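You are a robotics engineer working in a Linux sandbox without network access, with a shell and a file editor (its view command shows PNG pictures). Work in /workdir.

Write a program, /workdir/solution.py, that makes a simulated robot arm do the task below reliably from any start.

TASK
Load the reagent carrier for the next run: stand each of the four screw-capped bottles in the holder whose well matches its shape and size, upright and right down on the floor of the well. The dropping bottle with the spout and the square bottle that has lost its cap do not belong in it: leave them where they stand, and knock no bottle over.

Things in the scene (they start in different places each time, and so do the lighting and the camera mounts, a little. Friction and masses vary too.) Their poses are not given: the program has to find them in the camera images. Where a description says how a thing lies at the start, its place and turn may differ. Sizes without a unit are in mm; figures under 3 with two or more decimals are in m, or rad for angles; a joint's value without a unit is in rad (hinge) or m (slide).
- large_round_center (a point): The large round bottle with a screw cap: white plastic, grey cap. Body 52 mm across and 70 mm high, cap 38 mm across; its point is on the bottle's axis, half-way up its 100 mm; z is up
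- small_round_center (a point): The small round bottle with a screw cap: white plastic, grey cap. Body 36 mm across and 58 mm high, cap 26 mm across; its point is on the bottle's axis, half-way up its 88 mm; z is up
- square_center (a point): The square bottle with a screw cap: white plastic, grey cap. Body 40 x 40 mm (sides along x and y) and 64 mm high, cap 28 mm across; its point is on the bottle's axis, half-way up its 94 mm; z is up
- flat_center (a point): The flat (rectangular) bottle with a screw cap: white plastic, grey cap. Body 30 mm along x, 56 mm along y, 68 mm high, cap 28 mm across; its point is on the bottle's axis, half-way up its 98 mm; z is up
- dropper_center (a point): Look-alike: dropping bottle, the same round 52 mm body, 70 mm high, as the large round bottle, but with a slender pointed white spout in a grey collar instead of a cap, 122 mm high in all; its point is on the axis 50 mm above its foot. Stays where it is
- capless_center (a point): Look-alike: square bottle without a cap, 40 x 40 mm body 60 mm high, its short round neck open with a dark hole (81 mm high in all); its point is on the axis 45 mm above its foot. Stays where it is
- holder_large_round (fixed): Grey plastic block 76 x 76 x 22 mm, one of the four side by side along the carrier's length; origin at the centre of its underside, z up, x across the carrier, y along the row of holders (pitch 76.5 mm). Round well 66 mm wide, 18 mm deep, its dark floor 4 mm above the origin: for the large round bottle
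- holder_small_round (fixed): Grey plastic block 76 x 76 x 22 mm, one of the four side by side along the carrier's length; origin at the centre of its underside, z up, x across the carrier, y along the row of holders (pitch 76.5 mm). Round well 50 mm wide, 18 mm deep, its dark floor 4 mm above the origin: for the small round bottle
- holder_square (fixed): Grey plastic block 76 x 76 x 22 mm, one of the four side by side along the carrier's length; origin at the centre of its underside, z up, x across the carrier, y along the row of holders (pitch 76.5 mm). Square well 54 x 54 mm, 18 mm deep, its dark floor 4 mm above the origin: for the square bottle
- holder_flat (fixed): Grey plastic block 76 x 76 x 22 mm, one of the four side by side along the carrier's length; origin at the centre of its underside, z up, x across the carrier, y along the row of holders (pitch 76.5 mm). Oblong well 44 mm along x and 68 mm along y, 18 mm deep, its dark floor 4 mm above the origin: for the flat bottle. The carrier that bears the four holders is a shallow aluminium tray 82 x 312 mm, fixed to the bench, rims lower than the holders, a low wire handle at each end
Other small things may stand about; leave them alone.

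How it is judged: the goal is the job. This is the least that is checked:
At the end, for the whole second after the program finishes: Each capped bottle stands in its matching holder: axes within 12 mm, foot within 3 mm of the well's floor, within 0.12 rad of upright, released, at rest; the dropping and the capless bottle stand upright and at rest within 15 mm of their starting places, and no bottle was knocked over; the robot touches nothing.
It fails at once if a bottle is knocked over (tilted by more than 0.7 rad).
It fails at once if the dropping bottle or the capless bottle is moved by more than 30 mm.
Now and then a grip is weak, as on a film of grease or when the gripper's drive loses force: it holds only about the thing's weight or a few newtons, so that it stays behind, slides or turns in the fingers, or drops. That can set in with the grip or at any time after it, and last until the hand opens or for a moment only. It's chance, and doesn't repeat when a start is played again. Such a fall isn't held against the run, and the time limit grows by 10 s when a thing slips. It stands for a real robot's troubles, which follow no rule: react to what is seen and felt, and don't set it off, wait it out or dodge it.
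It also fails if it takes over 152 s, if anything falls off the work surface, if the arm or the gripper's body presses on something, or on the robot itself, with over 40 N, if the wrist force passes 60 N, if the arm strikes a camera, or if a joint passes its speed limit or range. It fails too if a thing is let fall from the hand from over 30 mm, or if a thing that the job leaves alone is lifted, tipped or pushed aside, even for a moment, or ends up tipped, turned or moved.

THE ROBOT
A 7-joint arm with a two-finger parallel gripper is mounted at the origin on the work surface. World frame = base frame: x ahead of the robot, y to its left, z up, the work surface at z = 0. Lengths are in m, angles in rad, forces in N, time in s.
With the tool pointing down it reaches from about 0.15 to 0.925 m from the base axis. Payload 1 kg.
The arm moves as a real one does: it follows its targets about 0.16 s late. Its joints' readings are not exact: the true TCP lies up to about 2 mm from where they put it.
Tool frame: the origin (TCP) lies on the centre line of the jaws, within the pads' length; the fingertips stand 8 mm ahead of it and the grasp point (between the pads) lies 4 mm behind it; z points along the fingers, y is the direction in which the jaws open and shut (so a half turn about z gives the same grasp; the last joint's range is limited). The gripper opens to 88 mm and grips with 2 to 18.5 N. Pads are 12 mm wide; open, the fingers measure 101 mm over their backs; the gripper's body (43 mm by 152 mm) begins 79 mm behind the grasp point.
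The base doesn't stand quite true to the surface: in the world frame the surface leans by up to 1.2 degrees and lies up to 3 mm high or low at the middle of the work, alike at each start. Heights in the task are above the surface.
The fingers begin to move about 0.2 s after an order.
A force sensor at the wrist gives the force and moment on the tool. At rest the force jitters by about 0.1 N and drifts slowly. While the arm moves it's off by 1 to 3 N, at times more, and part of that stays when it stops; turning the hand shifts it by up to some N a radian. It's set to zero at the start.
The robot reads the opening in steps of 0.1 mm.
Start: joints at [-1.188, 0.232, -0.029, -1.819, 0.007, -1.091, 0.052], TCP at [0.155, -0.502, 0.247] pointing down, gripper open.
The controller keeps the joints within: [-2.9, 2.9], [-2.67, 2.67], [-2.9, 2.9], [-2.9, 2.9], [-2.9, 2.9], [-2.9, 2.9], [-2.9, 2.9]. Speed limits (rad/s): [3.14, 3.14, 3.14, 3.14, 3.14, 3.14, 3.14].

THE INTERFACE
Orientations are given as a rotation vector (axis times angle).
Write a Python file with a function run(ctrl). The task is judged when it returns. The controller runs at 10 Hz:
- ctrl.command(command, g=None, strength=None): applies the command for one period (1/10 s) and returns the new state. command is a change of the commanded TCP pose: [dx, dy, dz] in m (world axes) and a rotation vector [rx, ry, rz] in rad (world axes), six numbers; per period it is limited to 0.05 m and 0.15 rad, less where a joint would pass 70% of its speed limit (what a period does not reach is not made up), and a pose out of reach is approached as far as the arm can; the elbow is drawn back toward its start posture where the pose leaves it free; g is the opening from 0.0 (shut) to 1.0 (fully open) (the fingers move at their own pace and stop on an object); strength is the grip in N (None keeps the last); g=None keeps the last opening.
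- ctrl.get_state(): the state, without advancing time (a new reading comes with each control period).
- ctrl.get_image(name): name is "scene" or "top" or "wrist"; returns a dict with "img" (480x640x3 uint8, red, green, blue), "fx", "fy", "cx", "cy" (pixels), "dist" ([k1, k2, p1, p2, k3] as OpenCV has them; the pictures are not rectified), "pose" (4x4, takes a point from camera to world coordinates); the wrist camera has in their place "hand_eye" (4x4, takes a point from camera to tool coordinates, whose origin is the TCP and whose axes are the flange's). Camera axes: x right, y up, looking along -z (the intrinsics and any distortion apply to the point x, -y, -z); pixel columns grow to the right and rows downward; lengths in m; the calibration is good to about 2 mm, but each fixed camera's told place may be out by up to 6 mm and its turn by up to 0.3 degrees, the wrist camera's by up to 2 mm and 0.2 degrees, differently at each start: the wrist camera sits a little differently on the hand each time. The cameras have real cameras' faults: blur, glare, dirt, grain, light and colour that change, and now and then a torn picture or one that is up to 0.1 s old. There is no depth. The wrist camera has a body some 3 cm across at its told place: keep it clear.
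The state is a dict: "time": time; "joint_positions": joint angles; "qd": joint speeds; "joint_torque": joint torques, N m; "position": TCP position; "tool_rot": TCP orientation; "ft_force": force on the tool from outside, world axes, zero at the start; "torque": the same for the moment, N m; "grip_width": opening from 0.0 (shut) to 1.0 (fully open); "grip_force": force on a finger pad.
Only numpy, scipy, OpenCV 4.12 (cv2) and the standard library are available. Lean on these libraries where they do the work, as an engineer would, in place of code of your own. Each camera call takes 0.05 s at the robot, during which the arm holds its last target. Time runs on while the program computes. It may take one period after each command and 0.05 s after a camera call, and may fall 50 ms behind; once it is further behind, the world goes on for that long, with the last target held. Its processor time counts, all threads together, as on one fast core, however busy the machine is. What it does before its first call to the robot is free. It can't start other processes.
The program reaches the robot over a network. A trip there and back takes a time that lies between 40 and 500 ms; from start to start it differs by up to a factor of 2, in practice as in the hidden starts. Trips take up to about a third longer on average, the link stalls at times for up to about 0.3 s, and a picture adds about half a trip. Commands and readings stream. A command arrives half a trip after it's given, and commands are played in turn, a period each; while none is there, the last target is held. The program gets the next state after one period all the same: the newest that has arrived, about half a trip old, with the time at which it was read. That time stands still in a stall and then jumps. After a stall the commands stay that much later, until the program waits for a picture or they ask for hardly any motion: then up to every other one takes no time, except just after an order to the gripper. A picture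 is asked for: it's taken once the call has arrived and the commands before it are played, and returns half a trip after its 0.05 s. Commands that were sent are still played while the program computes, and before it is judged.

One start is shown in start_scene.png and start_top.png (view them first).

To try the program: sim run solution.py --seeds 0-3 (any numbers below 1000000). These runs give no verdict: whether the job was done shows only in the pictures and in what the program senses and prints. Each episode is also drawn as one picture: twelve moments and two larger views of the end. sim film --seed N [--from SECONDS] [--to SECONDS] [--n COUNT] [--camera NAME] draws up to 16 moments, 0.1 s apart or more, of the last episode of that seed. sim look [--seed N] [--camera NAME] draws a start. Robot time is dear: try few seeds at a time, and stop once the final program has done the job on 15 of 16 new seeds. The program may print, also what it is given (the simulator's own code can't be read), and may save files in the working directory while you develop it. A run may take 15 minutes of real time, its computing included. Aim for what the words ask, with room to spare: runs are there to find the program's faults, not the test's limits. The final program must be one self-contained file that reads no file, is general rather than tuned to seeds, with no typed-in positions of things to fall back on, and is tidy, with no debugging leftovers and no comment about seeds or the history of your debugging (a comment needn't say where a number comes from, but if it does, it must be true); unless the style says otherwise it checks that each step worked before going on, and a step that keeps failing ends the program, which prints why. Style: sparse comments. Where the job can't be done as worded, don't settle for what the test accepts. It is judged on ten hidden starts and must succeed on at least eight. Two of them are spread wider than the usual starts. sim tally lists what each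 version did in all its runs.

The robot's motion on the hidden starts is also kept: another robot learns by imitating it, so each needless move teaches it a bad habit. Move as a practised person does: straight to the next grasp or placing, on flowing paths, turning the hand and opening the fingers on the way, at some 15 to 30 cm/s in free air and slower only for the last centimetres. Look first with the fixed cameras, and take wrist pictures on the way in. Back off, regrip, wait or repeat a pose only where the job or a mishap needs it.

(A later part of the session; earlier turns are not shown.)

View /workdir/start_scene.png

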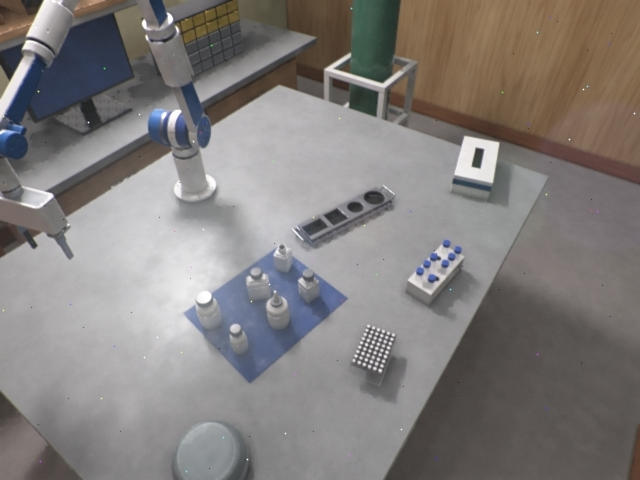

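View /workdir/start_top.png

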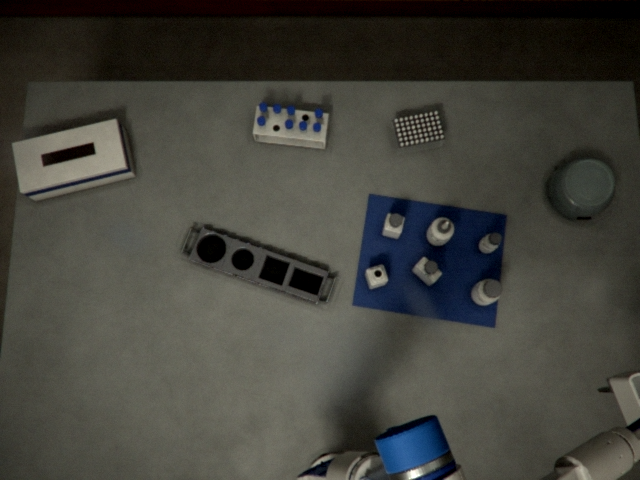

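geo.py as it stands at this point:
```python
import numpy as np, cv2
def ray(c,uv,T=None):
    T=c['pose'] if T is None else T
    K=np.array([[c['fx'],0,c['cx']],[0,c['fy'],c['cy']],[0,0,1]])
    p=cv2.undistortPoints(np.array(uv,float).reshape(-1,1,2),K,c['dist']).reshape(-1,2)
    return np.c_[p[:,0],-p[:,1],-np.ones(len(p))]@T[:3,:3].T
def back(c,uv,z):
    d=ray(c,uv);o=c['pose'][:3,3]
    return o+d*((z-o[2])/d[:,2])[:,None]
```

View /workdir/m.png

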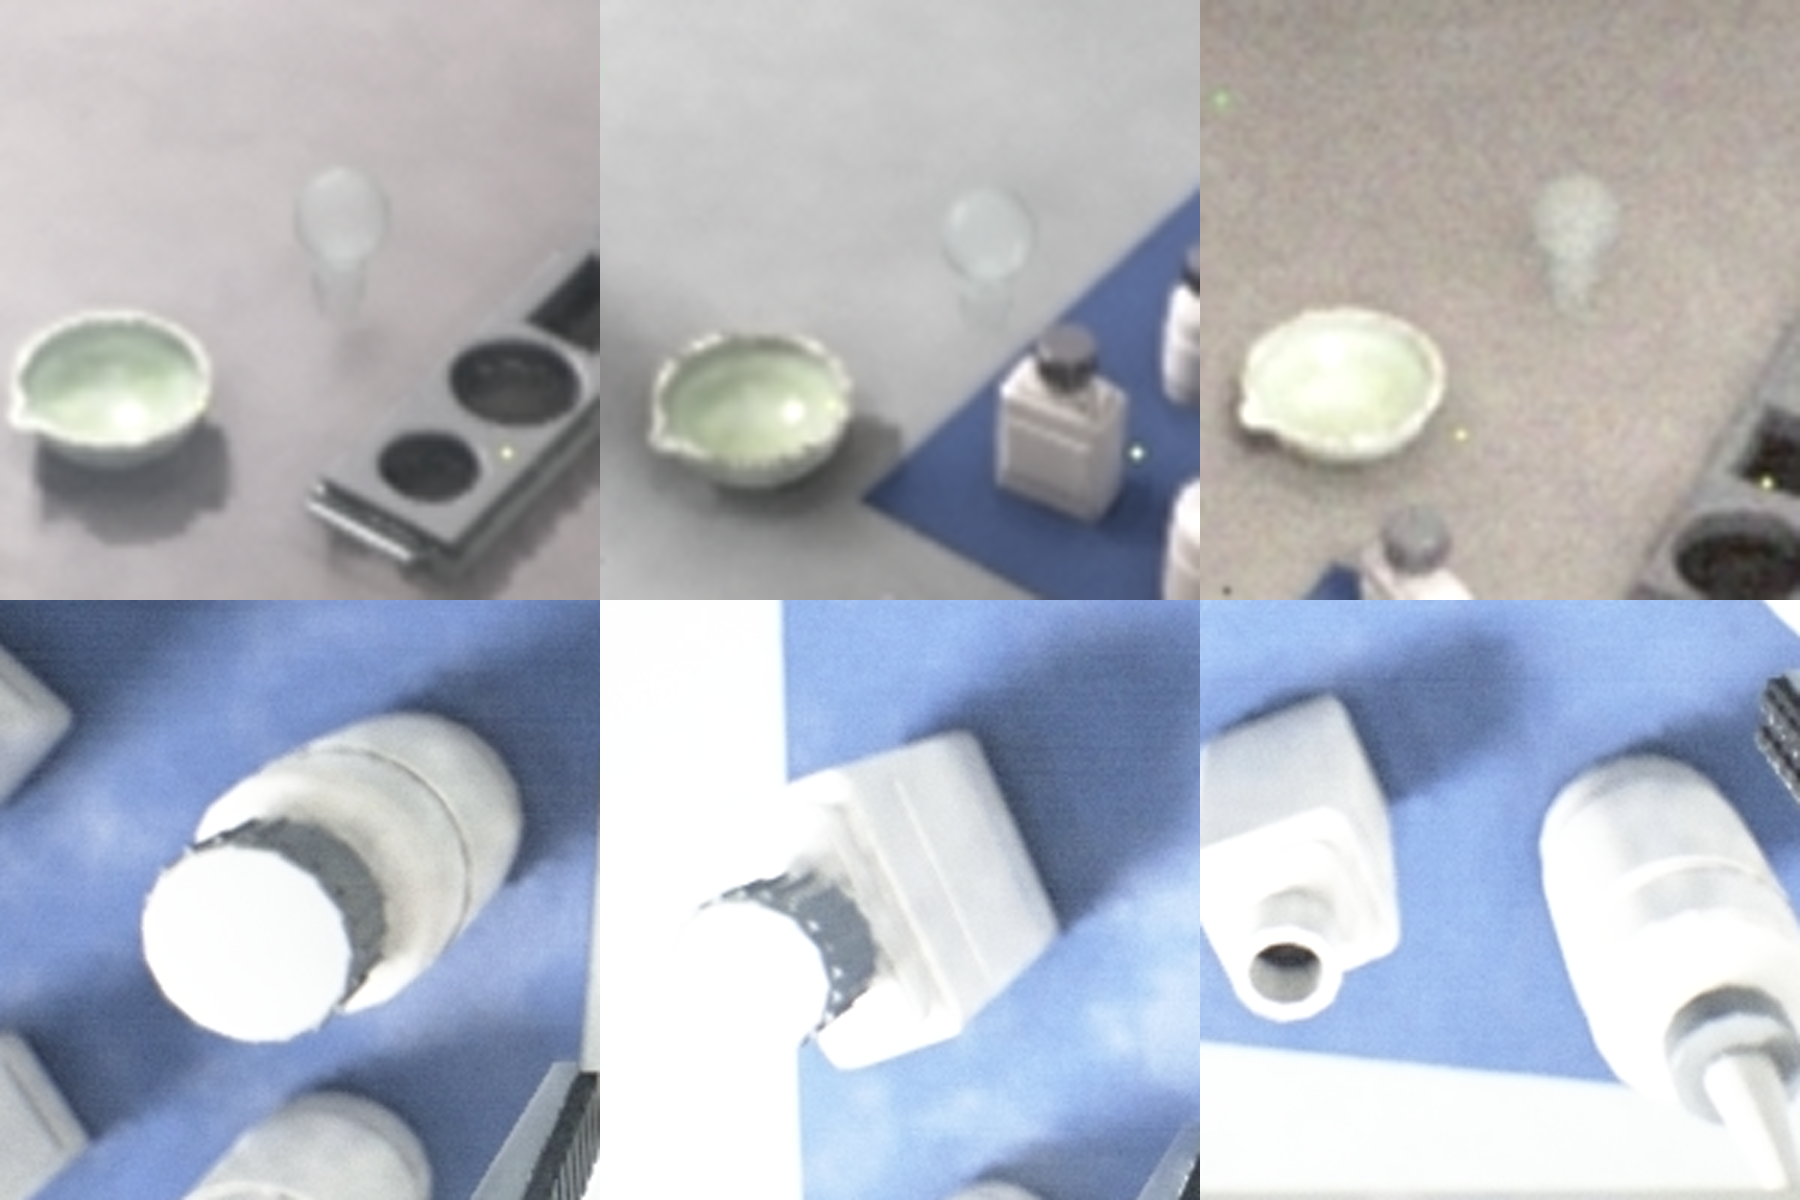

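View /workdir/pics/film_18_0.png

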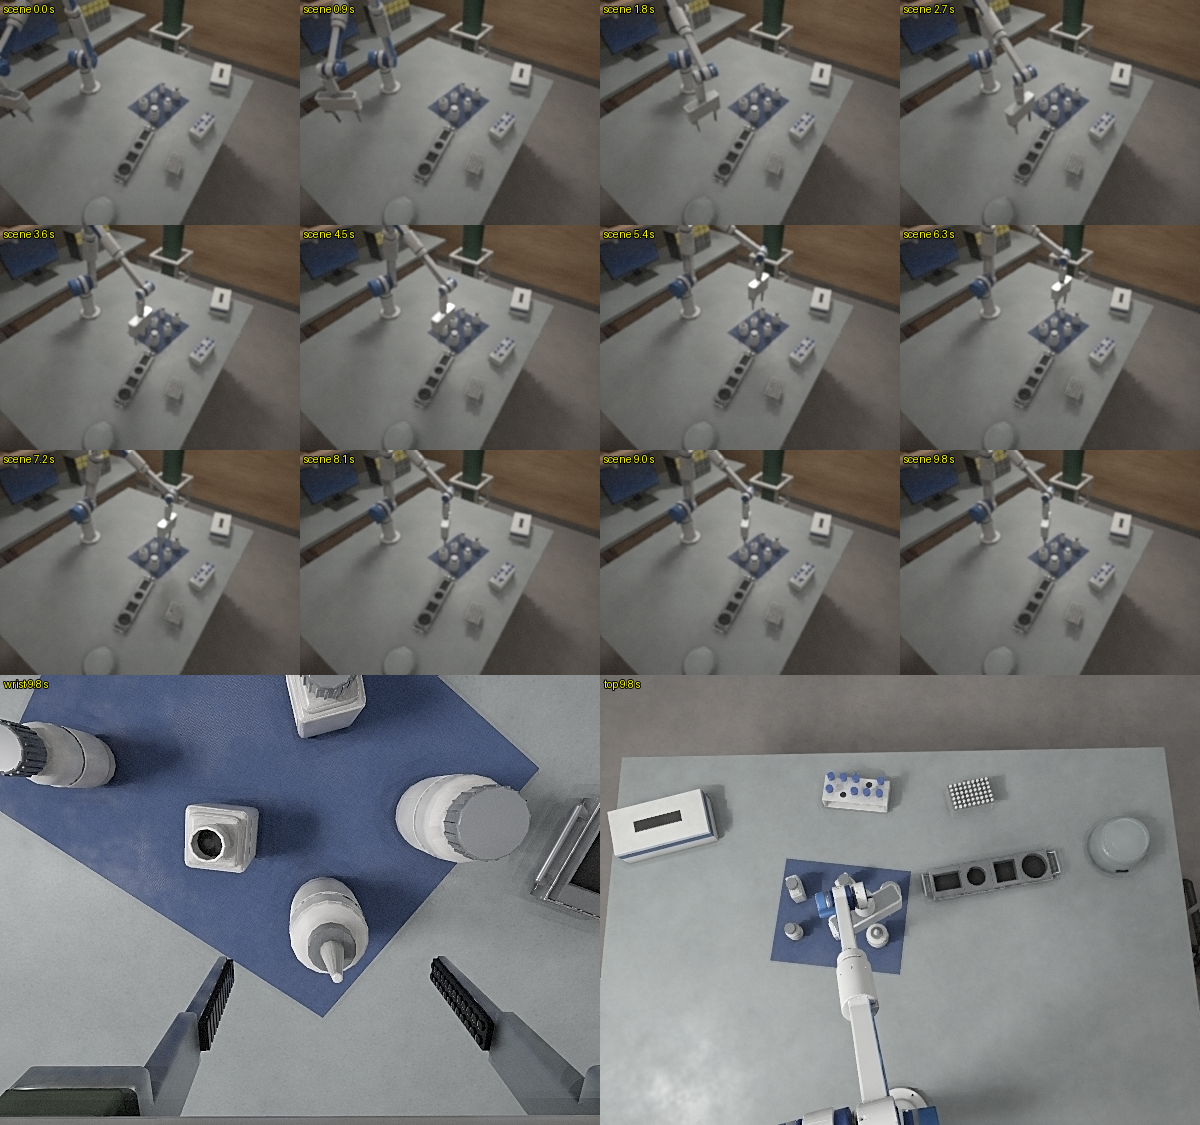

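```bash
cd /workdir; cat > vis.py <<'E'
"""Load the reagent carrier: stand each capped bottle in its matching well."""
from collections import namedtuple
from itertools import permutations

import cv2
import numpy as np
from scipy.linalg import block_diag
from scipy.optimize import linear_sum_assignment
from scipy.spatial.transform import Rotation

cv2.setNumThreads(1)
MM = 1e-3
UP = np.array([0.0, 0.0, 1.0])


class Failure(Exception):
    """A step cannot be completed."""


# ---------------------------------------------------------------- shapes

def ring(width, length, corner, z, n=24):
    """Horizontal rounded rectangle; sizes in mm, points in m."""
    a = (np.arange(n) + 0.5) * 2 * np.pi / n
    c, s = np.cos(a), np.sin(a)
    x = np.sign(c) * (width / 2 - corner) + corner * c
    y = np.sign(s) * (length / 2 - corner) + corner * s
    return np.c_[x, y, np.full(n, z)] * MM


def frustum(*levels):
    """Round convex part from (diameter, height) pairs in mm."""
    return np.vstack([ring(d, d, d / 2, z) for d, z in levels])


def block(width, length, height):
    return np.vstack([ring(width, length, 4, 1), ring(width, length, 4, height)])


# parts: convex pieces from the body up; period: symmetry about the axis, 0 if round.
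Shape = namedtuple("Shape", "parts size body height period")
SHAPES = {
    "large": Shape([frustum((50, 0), (52, 3), (52, 70), (34, 80)), frustum((38, 83), (38, 100))],
                   (0.052, 0.052), 0.070, 0.100, 0),
    "small": Shape([frustum((34, 0), (36, 3), (36, 58), (22, 68)), frustum((26, 72), (26, 88))],
                   (0.036, 0.036), 0.058, 0.088, 0),
    "square": Shape([block(40, 40, 64), frustum((28, 77), (28, 94))],
                    (0.040, 0.040), 0.064, 0.094, np.pi / 2),
    "flat": Shape([block(30, 56, 68), frustum((28, 81), (28, 98))],
                  (0.030, 0.056), 0.068, 0.098, np.pi),
    "dropper": Shape([frustum((50, 0), (52, 3), (52, 70), (26, 80)), frustum((26, 82), (26, 93)),
                      frustum((11, 93), (4, 122))], (0.052, 0.052), 0.070, 0.122, 0),
    "capless": Shape([block(40, 40, 60), frustum((21, 68), (21, 81))],
                     (0.040, 0.040), 0.060, 0.081, np.pi / 2),
}
WELLS = {"large": (66, 66, 33), "small": (50, 50, 25), "square": (54, 54, 0.5), "flat": (44, 68, 0.5)}
PITCH, RIM, FLOOR = 0.0765, 0.022, 0.004
SLOTS = (np.arange(4) - 1.5) * PITCH


def pose(position, rotvec=(0, 0, 0)):
    T = np.eye(4)
    T[:3, :3] = cv2.Rodrigues(np.array(rotvec, float))[0]
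    T[:3, 3] = position
    return T


def apply(T, points):
    return points @ T[:3, :3].T + T[:3, 3]


def wrap(angle, period=2 * np.pi):
    return (angle + period / 2) % period - period / 2


def fill(mask, pixels, value=1):
    hull = cv2.convexHull(np.clip(pixels * 16, -1e6, 1e6).astype(np.int32))
    cv2.fillConvexPoly(mask, hull, value, cv2.LINE_8, 4)


def sample(image, pixels):
    p = pixels.astype(np.float32)
    return cv2.remap(image, p[..., 0], p[..., 1], cv2.INTER_LINEAR, borderMode=cv2.BORDER_REPLICATE)


# ---------------------------------------------------------------- pictures

class View:
    """One picture, with the pose of the tool if it is from the wrist."""

    def __init__(self, name, shot, tool=None, velocity=np.zeros(3), opening=0.0):
        self.name, self.tool, self.velocity, self.opening = name, tool, velocity, opening
        self.mount = shot["hand_eye" if name == "wrist" else "pose"]
        self.K = np.array([[shot["fx"], 0, shot["cx"]], [0, shot["fy"], shot["cy"]], [0, 0, 1]])
        self.dist = np.asarray(shot["dist"], float)
        rgb = cv2.GaussianBlur(cv2.medianBlur(shot["img"], 3).astype(np.float32), (0, 0), 0.7)
        coarse = rgb[::8, ::8].reshape(-1, 3) + 1
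        tint = np.median(coarse / coarse[:, 1:2], axis=0) if name != "wrist" else np.ones(3)
        self.grey = cv2.transform(rgb, (1 / 3 / tint)[None])
        self.blue = cv2.transform(rgb, (np.array([-0.75, -0.25, 1]) / tint)[None])
        self.blueness = self.blue / (self.grey + 10)

    def project(self, camera, points):
        p = (points - camera[:3, 3]) @ camera[:3, :3]
        xy = p[:, :2] * [1, -1] / np.maximum(-p[:, 2:], 0.01)
        r2 = np.minimum((xy ** 2).sum(1, keepdims=True), 1.5)
        k1, k2, p1, p2, k3 = self.dist
        tangential = np.array([p2, p1])
        xy = xy * (1 + r2 * (k1 + r2 * (k2 + r2 * k3)) + 2 * (xy @ tangential)[:, None]) + r2 * tangential
        return xy * self.K.diagonal()[:2] + self.K[:2, 2]

    def ground(self, camera, pixels, z):
        xy = cv2.undistortPoints(np.array(pixels, float).reshape(-1, 1, 2), self.K, self.dist)[:, 0]
        rays = np.c_[xy[:, 0], -xy[:, 1], -np.ones(len(xy))] @ camera[:3, :3].T
        return camera[:3, 3] + rays * (z - camera[2, 3]) / rays[:, 2:]

    def plan(self, camera, image, frame, xs, ys):
        """The image resampled on a grid in the xy plane of frame, indexed [x, y]."""
        gx, gy = np.meshgrid(xs, ys, indexing="ij")
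        points = apply(frame, np.c_[gx.ravel(), gy.ravel(), np.zeros(gx.size)])
        return sample(image, self.project(camera, points).reshape(*gx.shape, 2))


def outline(view, camera, frame, part, step):
    """Points (in frame) along the silhouette of a convex part, their pixels and outward normals."""
    pixels = view.project(camera, apply(frame, part))
    loop = cv2.convexHull(pixels.astype(np.float32), returnPoints=False)[:, 0]
    loop = np.r_[loop, loop[0]]
    sides = np.diff(pixels[loop], axis=0)
    lengths = np.linalg.norm(sides, axis=1) + 1e-9
    arc = np.r_[0, np.cumsum(lengths)]
    at = (np.arange(n := int(np.clip(arc[-1] / step, 8, 70))) + 0.5) * arc[-1] / n
    i = np.searchsorted(arc, at) - 1
    t = ((at - arc[i]) / lengths[i])[:, None]
    points = part[loop[i]] * (1 - t) + part[loop[i + 1]] * t
    return points, pixels[loop[i]] + t * sides[i], sides[i, ::-1] * [1, -1] / lengths[i, None]


def find_edges(image, pixels, normals, reach, signed=True):
    """Offset along each normal of the best step in the image, and that step's slope."""
    k = int(np.ceil(np.max(reach))) + 2
    offsets = np.arange(-k, k + 1)
    profile = sample(image, pixels[:, None] + offsets[:, None] * normals[:, None])
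    slope = np.gradient(profile, axis=1)
    slope = slope if signed else np.abs(slope)
    mid = slope[:, 1:-1]
    distance = np.abs(offsets[1:-1]) / np.reshape(reach, (-1, 1))
    peaks = (mid >= slope[:, :-2]) & (mid > slope[:, 2:]) & (distance <= 1.2)
    score = np.where(peaks, mid * np.exp(-distance ** 2), 0)
    rows, j = np.arange(len(pixels)), score.argmax(1) + 1
    a, b, c = slope[rows, j - 1], slope[rows, j], slope[rows, j + 1]
    shift = np.clip(0.5 * (a - c) / np.minimum(a - 2 * b + c, -1e-6), -0.5, 0.5)
    return offsets[j] + shift, np.where(score.max(1) > 0, b, 0)


def free(mask, pixels):
    """Which pixels lie inside the picture and outside the mask."""
    u, v = np.rint(pixels).astype(int).T
    h, w = mask.shape
    inside = (u > 4) & (v > 4) & (u < w - 5) & (v < h - 5)
    return inside & (mask[v.clip(0, h - 1), u.clip(0, w - 1)] == 0)


# ---------------------------------------------------------------- first look

def find_mat(top):
    """Corners of the blue mat on the bench."""
    xs, ys = np.arange(0.15, 0.95, 0.004), np.arange(-0.65, 0.65, 0.004)
    blueness = cv2.GaussianBlur(top.plan(top.mount, top.blueness, np.eye(4), xs, ys), (0, 0), 1)
    level = 0.4 * np.quantile(blueness, 0.975)
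    contours, _ = cv2.findContours((blueness > level).astype(np.uint8), cv2.RETR_EXTERNAL,
                                   cv2.CHAIN_APPROX_SIMPLE)
    mat = max(contours, key=cv2.contourArea, default=None)
    if mat is None or not 0.03 < cv2.contourArea(mat) * 0.004 ** 2 < 0.2:
        raise Failure("the mat with the bottles is not in sight")
    corners = cv2.boxPoints(cv2.minAreaRect(mat))[:, ::-1] * 0.004 + [xs[0], ys[0]]
    return np.c_[corners, np.zeros(4)]


def well_picture(wells, xs, ys):
    """Plan view of holders, dark in their wells; wells are (outline in mm, place along the row)."""
    picture = np.ones((len(xs), len(ys)), np.float32)
    for size, slot in wells:
        points = ring(*size, 0)[:, :2] + [-xs[0], slot - ys[0]]
        fill(picture, points[:, ::-1] / (xs[1] - xs[0]), 0)
    return cv2.GaussianBlur(picture, (0, 0), 0.8)


def find_carrier(top, mat):
    """Carrier (x, y, yaw) and the place of each well along it."""
    cell = 0.005
    xs, ys = np.arange(0.15, 0.95, cell), np.arange(-0.65, 0.65, cell)
    grey = top.plan(top.mount, cv2.blur(top.grey, (2, 2)), pose(RIM * UP), xs, ys)
    dark = 1 - (grey + 3) / (cv2.morphologyEx(grey, cv2.MORPH_CLOSE, np.ones((17, 17))) + 3)
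    fill(dark, (mat[:, :2] - [xs[0], ys[0]])[:, ::-1] / cell, 0)
    spot = cv2.GaussianBlur(dark, (0, 0), 2.5) - cv2.GaussianBlur(dark, (0, 0), 7)
    candidates = []
    for yaw in np.radians(np.arange(-90, 90, 2)):
        row = np.array([-np.sin(yaw), np.cos(yaw)]) / cell
        shifted = [cv2.warpAffine(spot, np.c_[np.eye(2), -s * row[::-1]], spot.shape[::-1]) for s in SLOTS]
        _, score, _, (j, i) = cv2.minMaxLoc(np.min(shifted, axis=0) + 0.3 * np.mean(shifted, axis=0))
        candidates.append((score, xs[i], ys[j], yaw))
    _, x, y, yaw = max(candidates)

    cell, pad = 0.0015, 6
    us = np.arange(-24, 25) * cell
    best = (0.0,)
    for turn in yaw + np.radians([-3, -1.5, 0, 1.5, 3]):
        frame = pose([x, y, RIM], turn * UP)
        wide = np.arange(-24 - pad, 25 + pad) * cell
        stamps = [well_picture([(size, 0)], us, us) for size in WELLS.values()]
        strips = [top.plan(top.mount, top.grey, frame, wide, wide + s) for s in SLOTS]
        match = np.array([[cv2.matchTemplate(strip, stamp, cv2.TM_CCOEFF_NORMED) for strip in strips]
                          for stamp in stamps])
        for order in permutations(range(4)):
            _, score, _, (j, i) = cv2.minMaxLoc(match[range(4), order].mean(0))
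            if score > best[0]:
                best = score, apply(frame, np.array([i - pad, j - pad, 0]) * cell), turn, order
    if best[0] < 0.6:
        raise Failure("the carrier is not in sight")
    _, centre, yaw, order = best
    DBG.append(('car', round(best[0], 2)))
    return np.r_[centre[:2], yaw], dict(zip(WELLS, SLOTS[list(order)]))


def mat_evidence(view, camera, mat):
    """+1 where something hides the mat, -1 where the mat shows, 0 beyond it."""
    region = np.zeros(view.grey.shape, np.uint8)
    fill(region, view.project(camera, mat))
    region = cv2.erode(region, np.ones((5, 5)))
    level = np.median(view.blueness[region > 0])
    return np.clip(3 * (0.45 - view.blueness / level), -1, 1) * region


def match_bottle(view, camera, evidence, name, frame, slack):
    """How well a bottle standing near frame explains the picture: silhouette and tone scores."""
    parts = [view.project(camera, apply(frame, part)) for part in SHAPES[name].parts]
    half = 30
    u, v = np.rint(view.project(camera, apply(frame, 0.05 * UP[None]))[0]).astype(int) - half
    tone = np.zeros((4 * half, 4 * half), np.float32)
    tones = {"dropper": (1, 0.45, 1), "capless": (1, 1)}.get(name, (1, 0.5))
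    for pixels, value in zip(parts, tones):
        fill(tone, (pixels - [u, v]) * 2 + 0.5, value)
    if name == "capless":
        fill(tone, (view.project(camera, apply(frame, frustum((15, 81)))) - [u, v]) * 2 + 0.5, 0.05)
    size = (2 * half, 2 * half)
    cover = cv2.resize((tone > 0).astype(np.float32), size, interpolation=cv2.INTER_AREA)
    tone = cv2.GaussianBlur(cv2.resize(tone, size, interpolation=cv2.INTER_AREA), (0, 0), 0.8)
    window = (2 * (half + slack),) * 2
    centre = (u + half - 0.5, v + half - 0.5)
    _, score, _, (j, i) = cv2.minMaxLoc(
        cv2.matchTemplate(cv2.getRectSubPix(evidence, window, centre), cover, cv2.TM_CCORR))
    shift = np.array([j, i]) - slack
    inner = cv2.erode(cover, np.ones((3, 3))) > 0.9
    likeness = max(np.corrcoef(tone[inner], cv2.getRectSubPix(view.grey, size, centre + shift + d)[inner])[0, 1]
                   for d in np.array([(0, 0), (1, 0), (-1, 0), (0, 1), (0, -1)]))
    return score, likeness, shift


def find_bottles(views, cameras, mat):
    """(x, y, yaw) of every bottle on the mat."""
    evidence = [mat_evidence(view, camera, mat) for view, camera in zip(views, cameras)]
    top = views[0]
    density = cv2.GaussianBlur(np.maximum(evidence[0], 0), (0, 0), 4)
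    spots = []
    for _ in SHAPES:
        _, strength, _, pixel = cv2.minMaxLoc(density)
        if strength < 0.35:
            raise Failure("not all six bottles are in sight")
        spots.append(top.ground(cameras[0], pixel, 0.045)[0] * [1, 1, 0])
        cv2.circle(density, pixel, 25, 0, -1)
    scores, places = np.zeros((6, 6)), np.zeros((6, 6, 3))
    for i, (name, shape) in enumerate(SHAPES.items()):
        for j, spot in enumerate(spots):
            yaws = np.arange(0, shape.period - 1e-6, np.pi / 12) if shape.period else [0.0]
            fits = [(match_bottle(top, cameras[0], evidence[0], name, pose(spot, yaw * UP), 6), yaw)
                    for yaw in yaws]
            (score, likeness, shift), yaw = max(fits, key=lambda fit: fit[0][0])
            pixel = top.project(cameras[0], spot[None] + 0.045 * UP) + shift
            place = top.ground(cameras[0], pixel, 0.045)[0] * [1, 1, 0]
            side, side_likeness, _ = match_bottle(views[1], cameras[1], evidence[1], name, pose(place, yaw * UP), 4)
            scores[i, j] = score + 0.3 * side + 100 * likeness + 40 * side_likeness
            places[i, j] = place[0], place[1], yaw
    rows, cols = linear_sum_assignment(scores, maximize=True)
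    tot = sorted((scores[range(6), p].sum(), p) for p in permutations(range(6)))
    DBG.append(('margin', round(tot[-1][0] - tot[-2][0]), [n for n, a, b in zip(SHAPES, tot[-1][1], tot[-2][1]) if a != b]))
    return dict(zip(SHAPES, places[rows, cols]))

DBG = []
E
cat > t1.py <<'E'
import pickle,time,sys
from vis import *
out=[]
for s in range(16):
    D=pickle.load(open(f'd/f{s}.pkl','rb'));t=time.process_time()
    V=[View(n,D[n]) for n in ('top','scene')]; C=[v.mount for v in V]
    mat=find_mat(V[0]);t1=time.process_time(); car,sl=find_carrier(V[0],mat);t2=time.process_time(); B=find_bottles(V,C,mat)
    print(s,np.round([t1-t,t2-t1,time.process_time()-t2],2),DBG,car.round(3));DBG.clear()
    im=cv2.resize(D['top']['img'],None,fx=2,fy=2)[...,::-1].copy()
    for n,b in B.items():
        F=pose([*b[:2],0],b[2]*UP)
        for p in SHAPES[n].parts: cv2.polylines(im,[cv2.convexHull((V[0].project(C[0],apply(F,p))*2+.5).round().astype(np.int32))],1,(0,255,0))
        cv2.putText(im,n,tuple((V[0].project(C[0],F[None,:3,3])[0]*2+[-20,40]).astype(int)),0,.5,(0,255,255))
    for n,y in sl.items():
        F=pose([*car[:2],RIM],car[2]*UP)@pose([0,y,0])
        cv2.polylines(im,[(V[0].project(C[0],apply(F,ring(*WELLS[n],0)))*2+.5).round().astype(np.int32)],1,(0,0,255))
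    out.append(cv2.resize(im[320:700,260:1100],None,fx=.75,fy=.75,interpolation=cv2.INTER_AREA))
out+=[out[0]*0]*2
cv2.imwrite('m.png',np.vstack([np.hstack(out[i:i+3]) for i in range(0,18,3)]))
E
OMP_NUM_THREADS=1 python3 t1.py
python3 -c "
from geo import *;import pickle
c=pickle.load(open('d/p0.pkl','rb'))['wrist'];T=c['hand_eye']
for uv,y in [((250,308),-.044),((250,330),-.044),((226,403),-.044),((467,308),.044),((467,328),.044),((520,403),.044),((530,402),.044),((540,365),.044),((210,365),-.044),((158,423),-.044)]:
    d=ray(c,[uv],T)[0];print(uv,((T[:3,3]+d*(y-T[1,3])/d[1])*1e3).round(1))"
```

View /workdir/m.png

```text
0 [0.07 0.4  0.87] [('car', 0.96), ('margin', 24, ['large', 'dropper'])] [ 0.595 -0.244  0.148]
1 [0.03 0.38 0.9 ] [('car', 0.96), ('margin', 47, ['large', 'dropper'])] [ 0.546  0.256 -0.07 ]
2 [0.05 0.45 0.94] [('car', 0.97), ('margin', 0, ['large', 'dropper'])] [ 0.566 -0.18  -0.305]
3 [0.02 0.4  0.89] [('car', 0.98), ('margin', 13, ['large', 'dropper'])] [ 0.476  0.243 -0.236]
4 [0.02 0.39 0.85] [('car', 0.97), ('margin', 42, ['large', 'dropper'])] [ 0.498 -0.161 -0.236]
5 [0.02 0.37 0.87] [('car', 0.97), ('margin', 54, ['large', 'dropper'])] [ 0.486  0.225 -0.332]
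6 [0.02 0.39 0.96] [('car', 0.97), ('margin', 39, ['large', 'dropper'])] [ 0.554 -0.177 -0.105]
7 [0.02 0.45 0.99] [('car', 0.98), ('margin', 47, ['large', 'dropper'])] [0.522 0.171 0.227]
8 [0.02 0.46 0.88] [('car', 0.97), ('margin', 36, ['large', 'dropper'])] [ 0.563 -0.223 -0.105]
9 [0.02 0.43 1.  ] [('car', 0.96), ('margin', 22, ['large', 'dropper'])] [0.485 0.179 0.279]
10 [0.02 0.42 0.89] [('car', 0.96), ('margin', 20, ['large', 'dropper'])] [ 0.562 -0.156  0.244]
11 [0.02 0.38 0.87] [('car', 0.92), ('margin', 52, ['large', 'dropper'])] [ 0.474 -0.21  -0.253]
12 [0.03 0.41 0.86] [('car', 0.97), ('margin', 57, ['large', 'dropper'])] [ 0.512  0.181 -0.279]
13 [0.02 0.39 0.95] [('car', 0.98), ('margin', 13, ['large', 'dropper'])] [ 0.504  0.242 -0.349]
14 [0.02 0.39 0.93] [('car', 0.97), ('margin', 50, ['large', 'dropper'])] [0.59  0.221 0.157]
15 [0.02 0.43 0.84] [('car', 0.94), ('margin', 31, ['large', 'dropper'])] [ 0.551 -0.254 -0.087]
(250, 308) [  0.1 -44.   10.9]
(250, 330) [ -8.7 -44.    8.1]
(226, 403) [-10.6 -44.  -35.3]
(467, 308) [ 3.  44.   4.4]
(467, 328) [-4.7 44.   2.2]
(520, 403) [ -5.4  44.  -42.3]
(530, 402) [ -1.4  44.  -46.9]
(540, 365) [ 11.4  44.  -48.4]
(210, 365) [ 10.7 -44.  -47. ]
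(158, 423) [ 19.7 -44.  -79.3]
```

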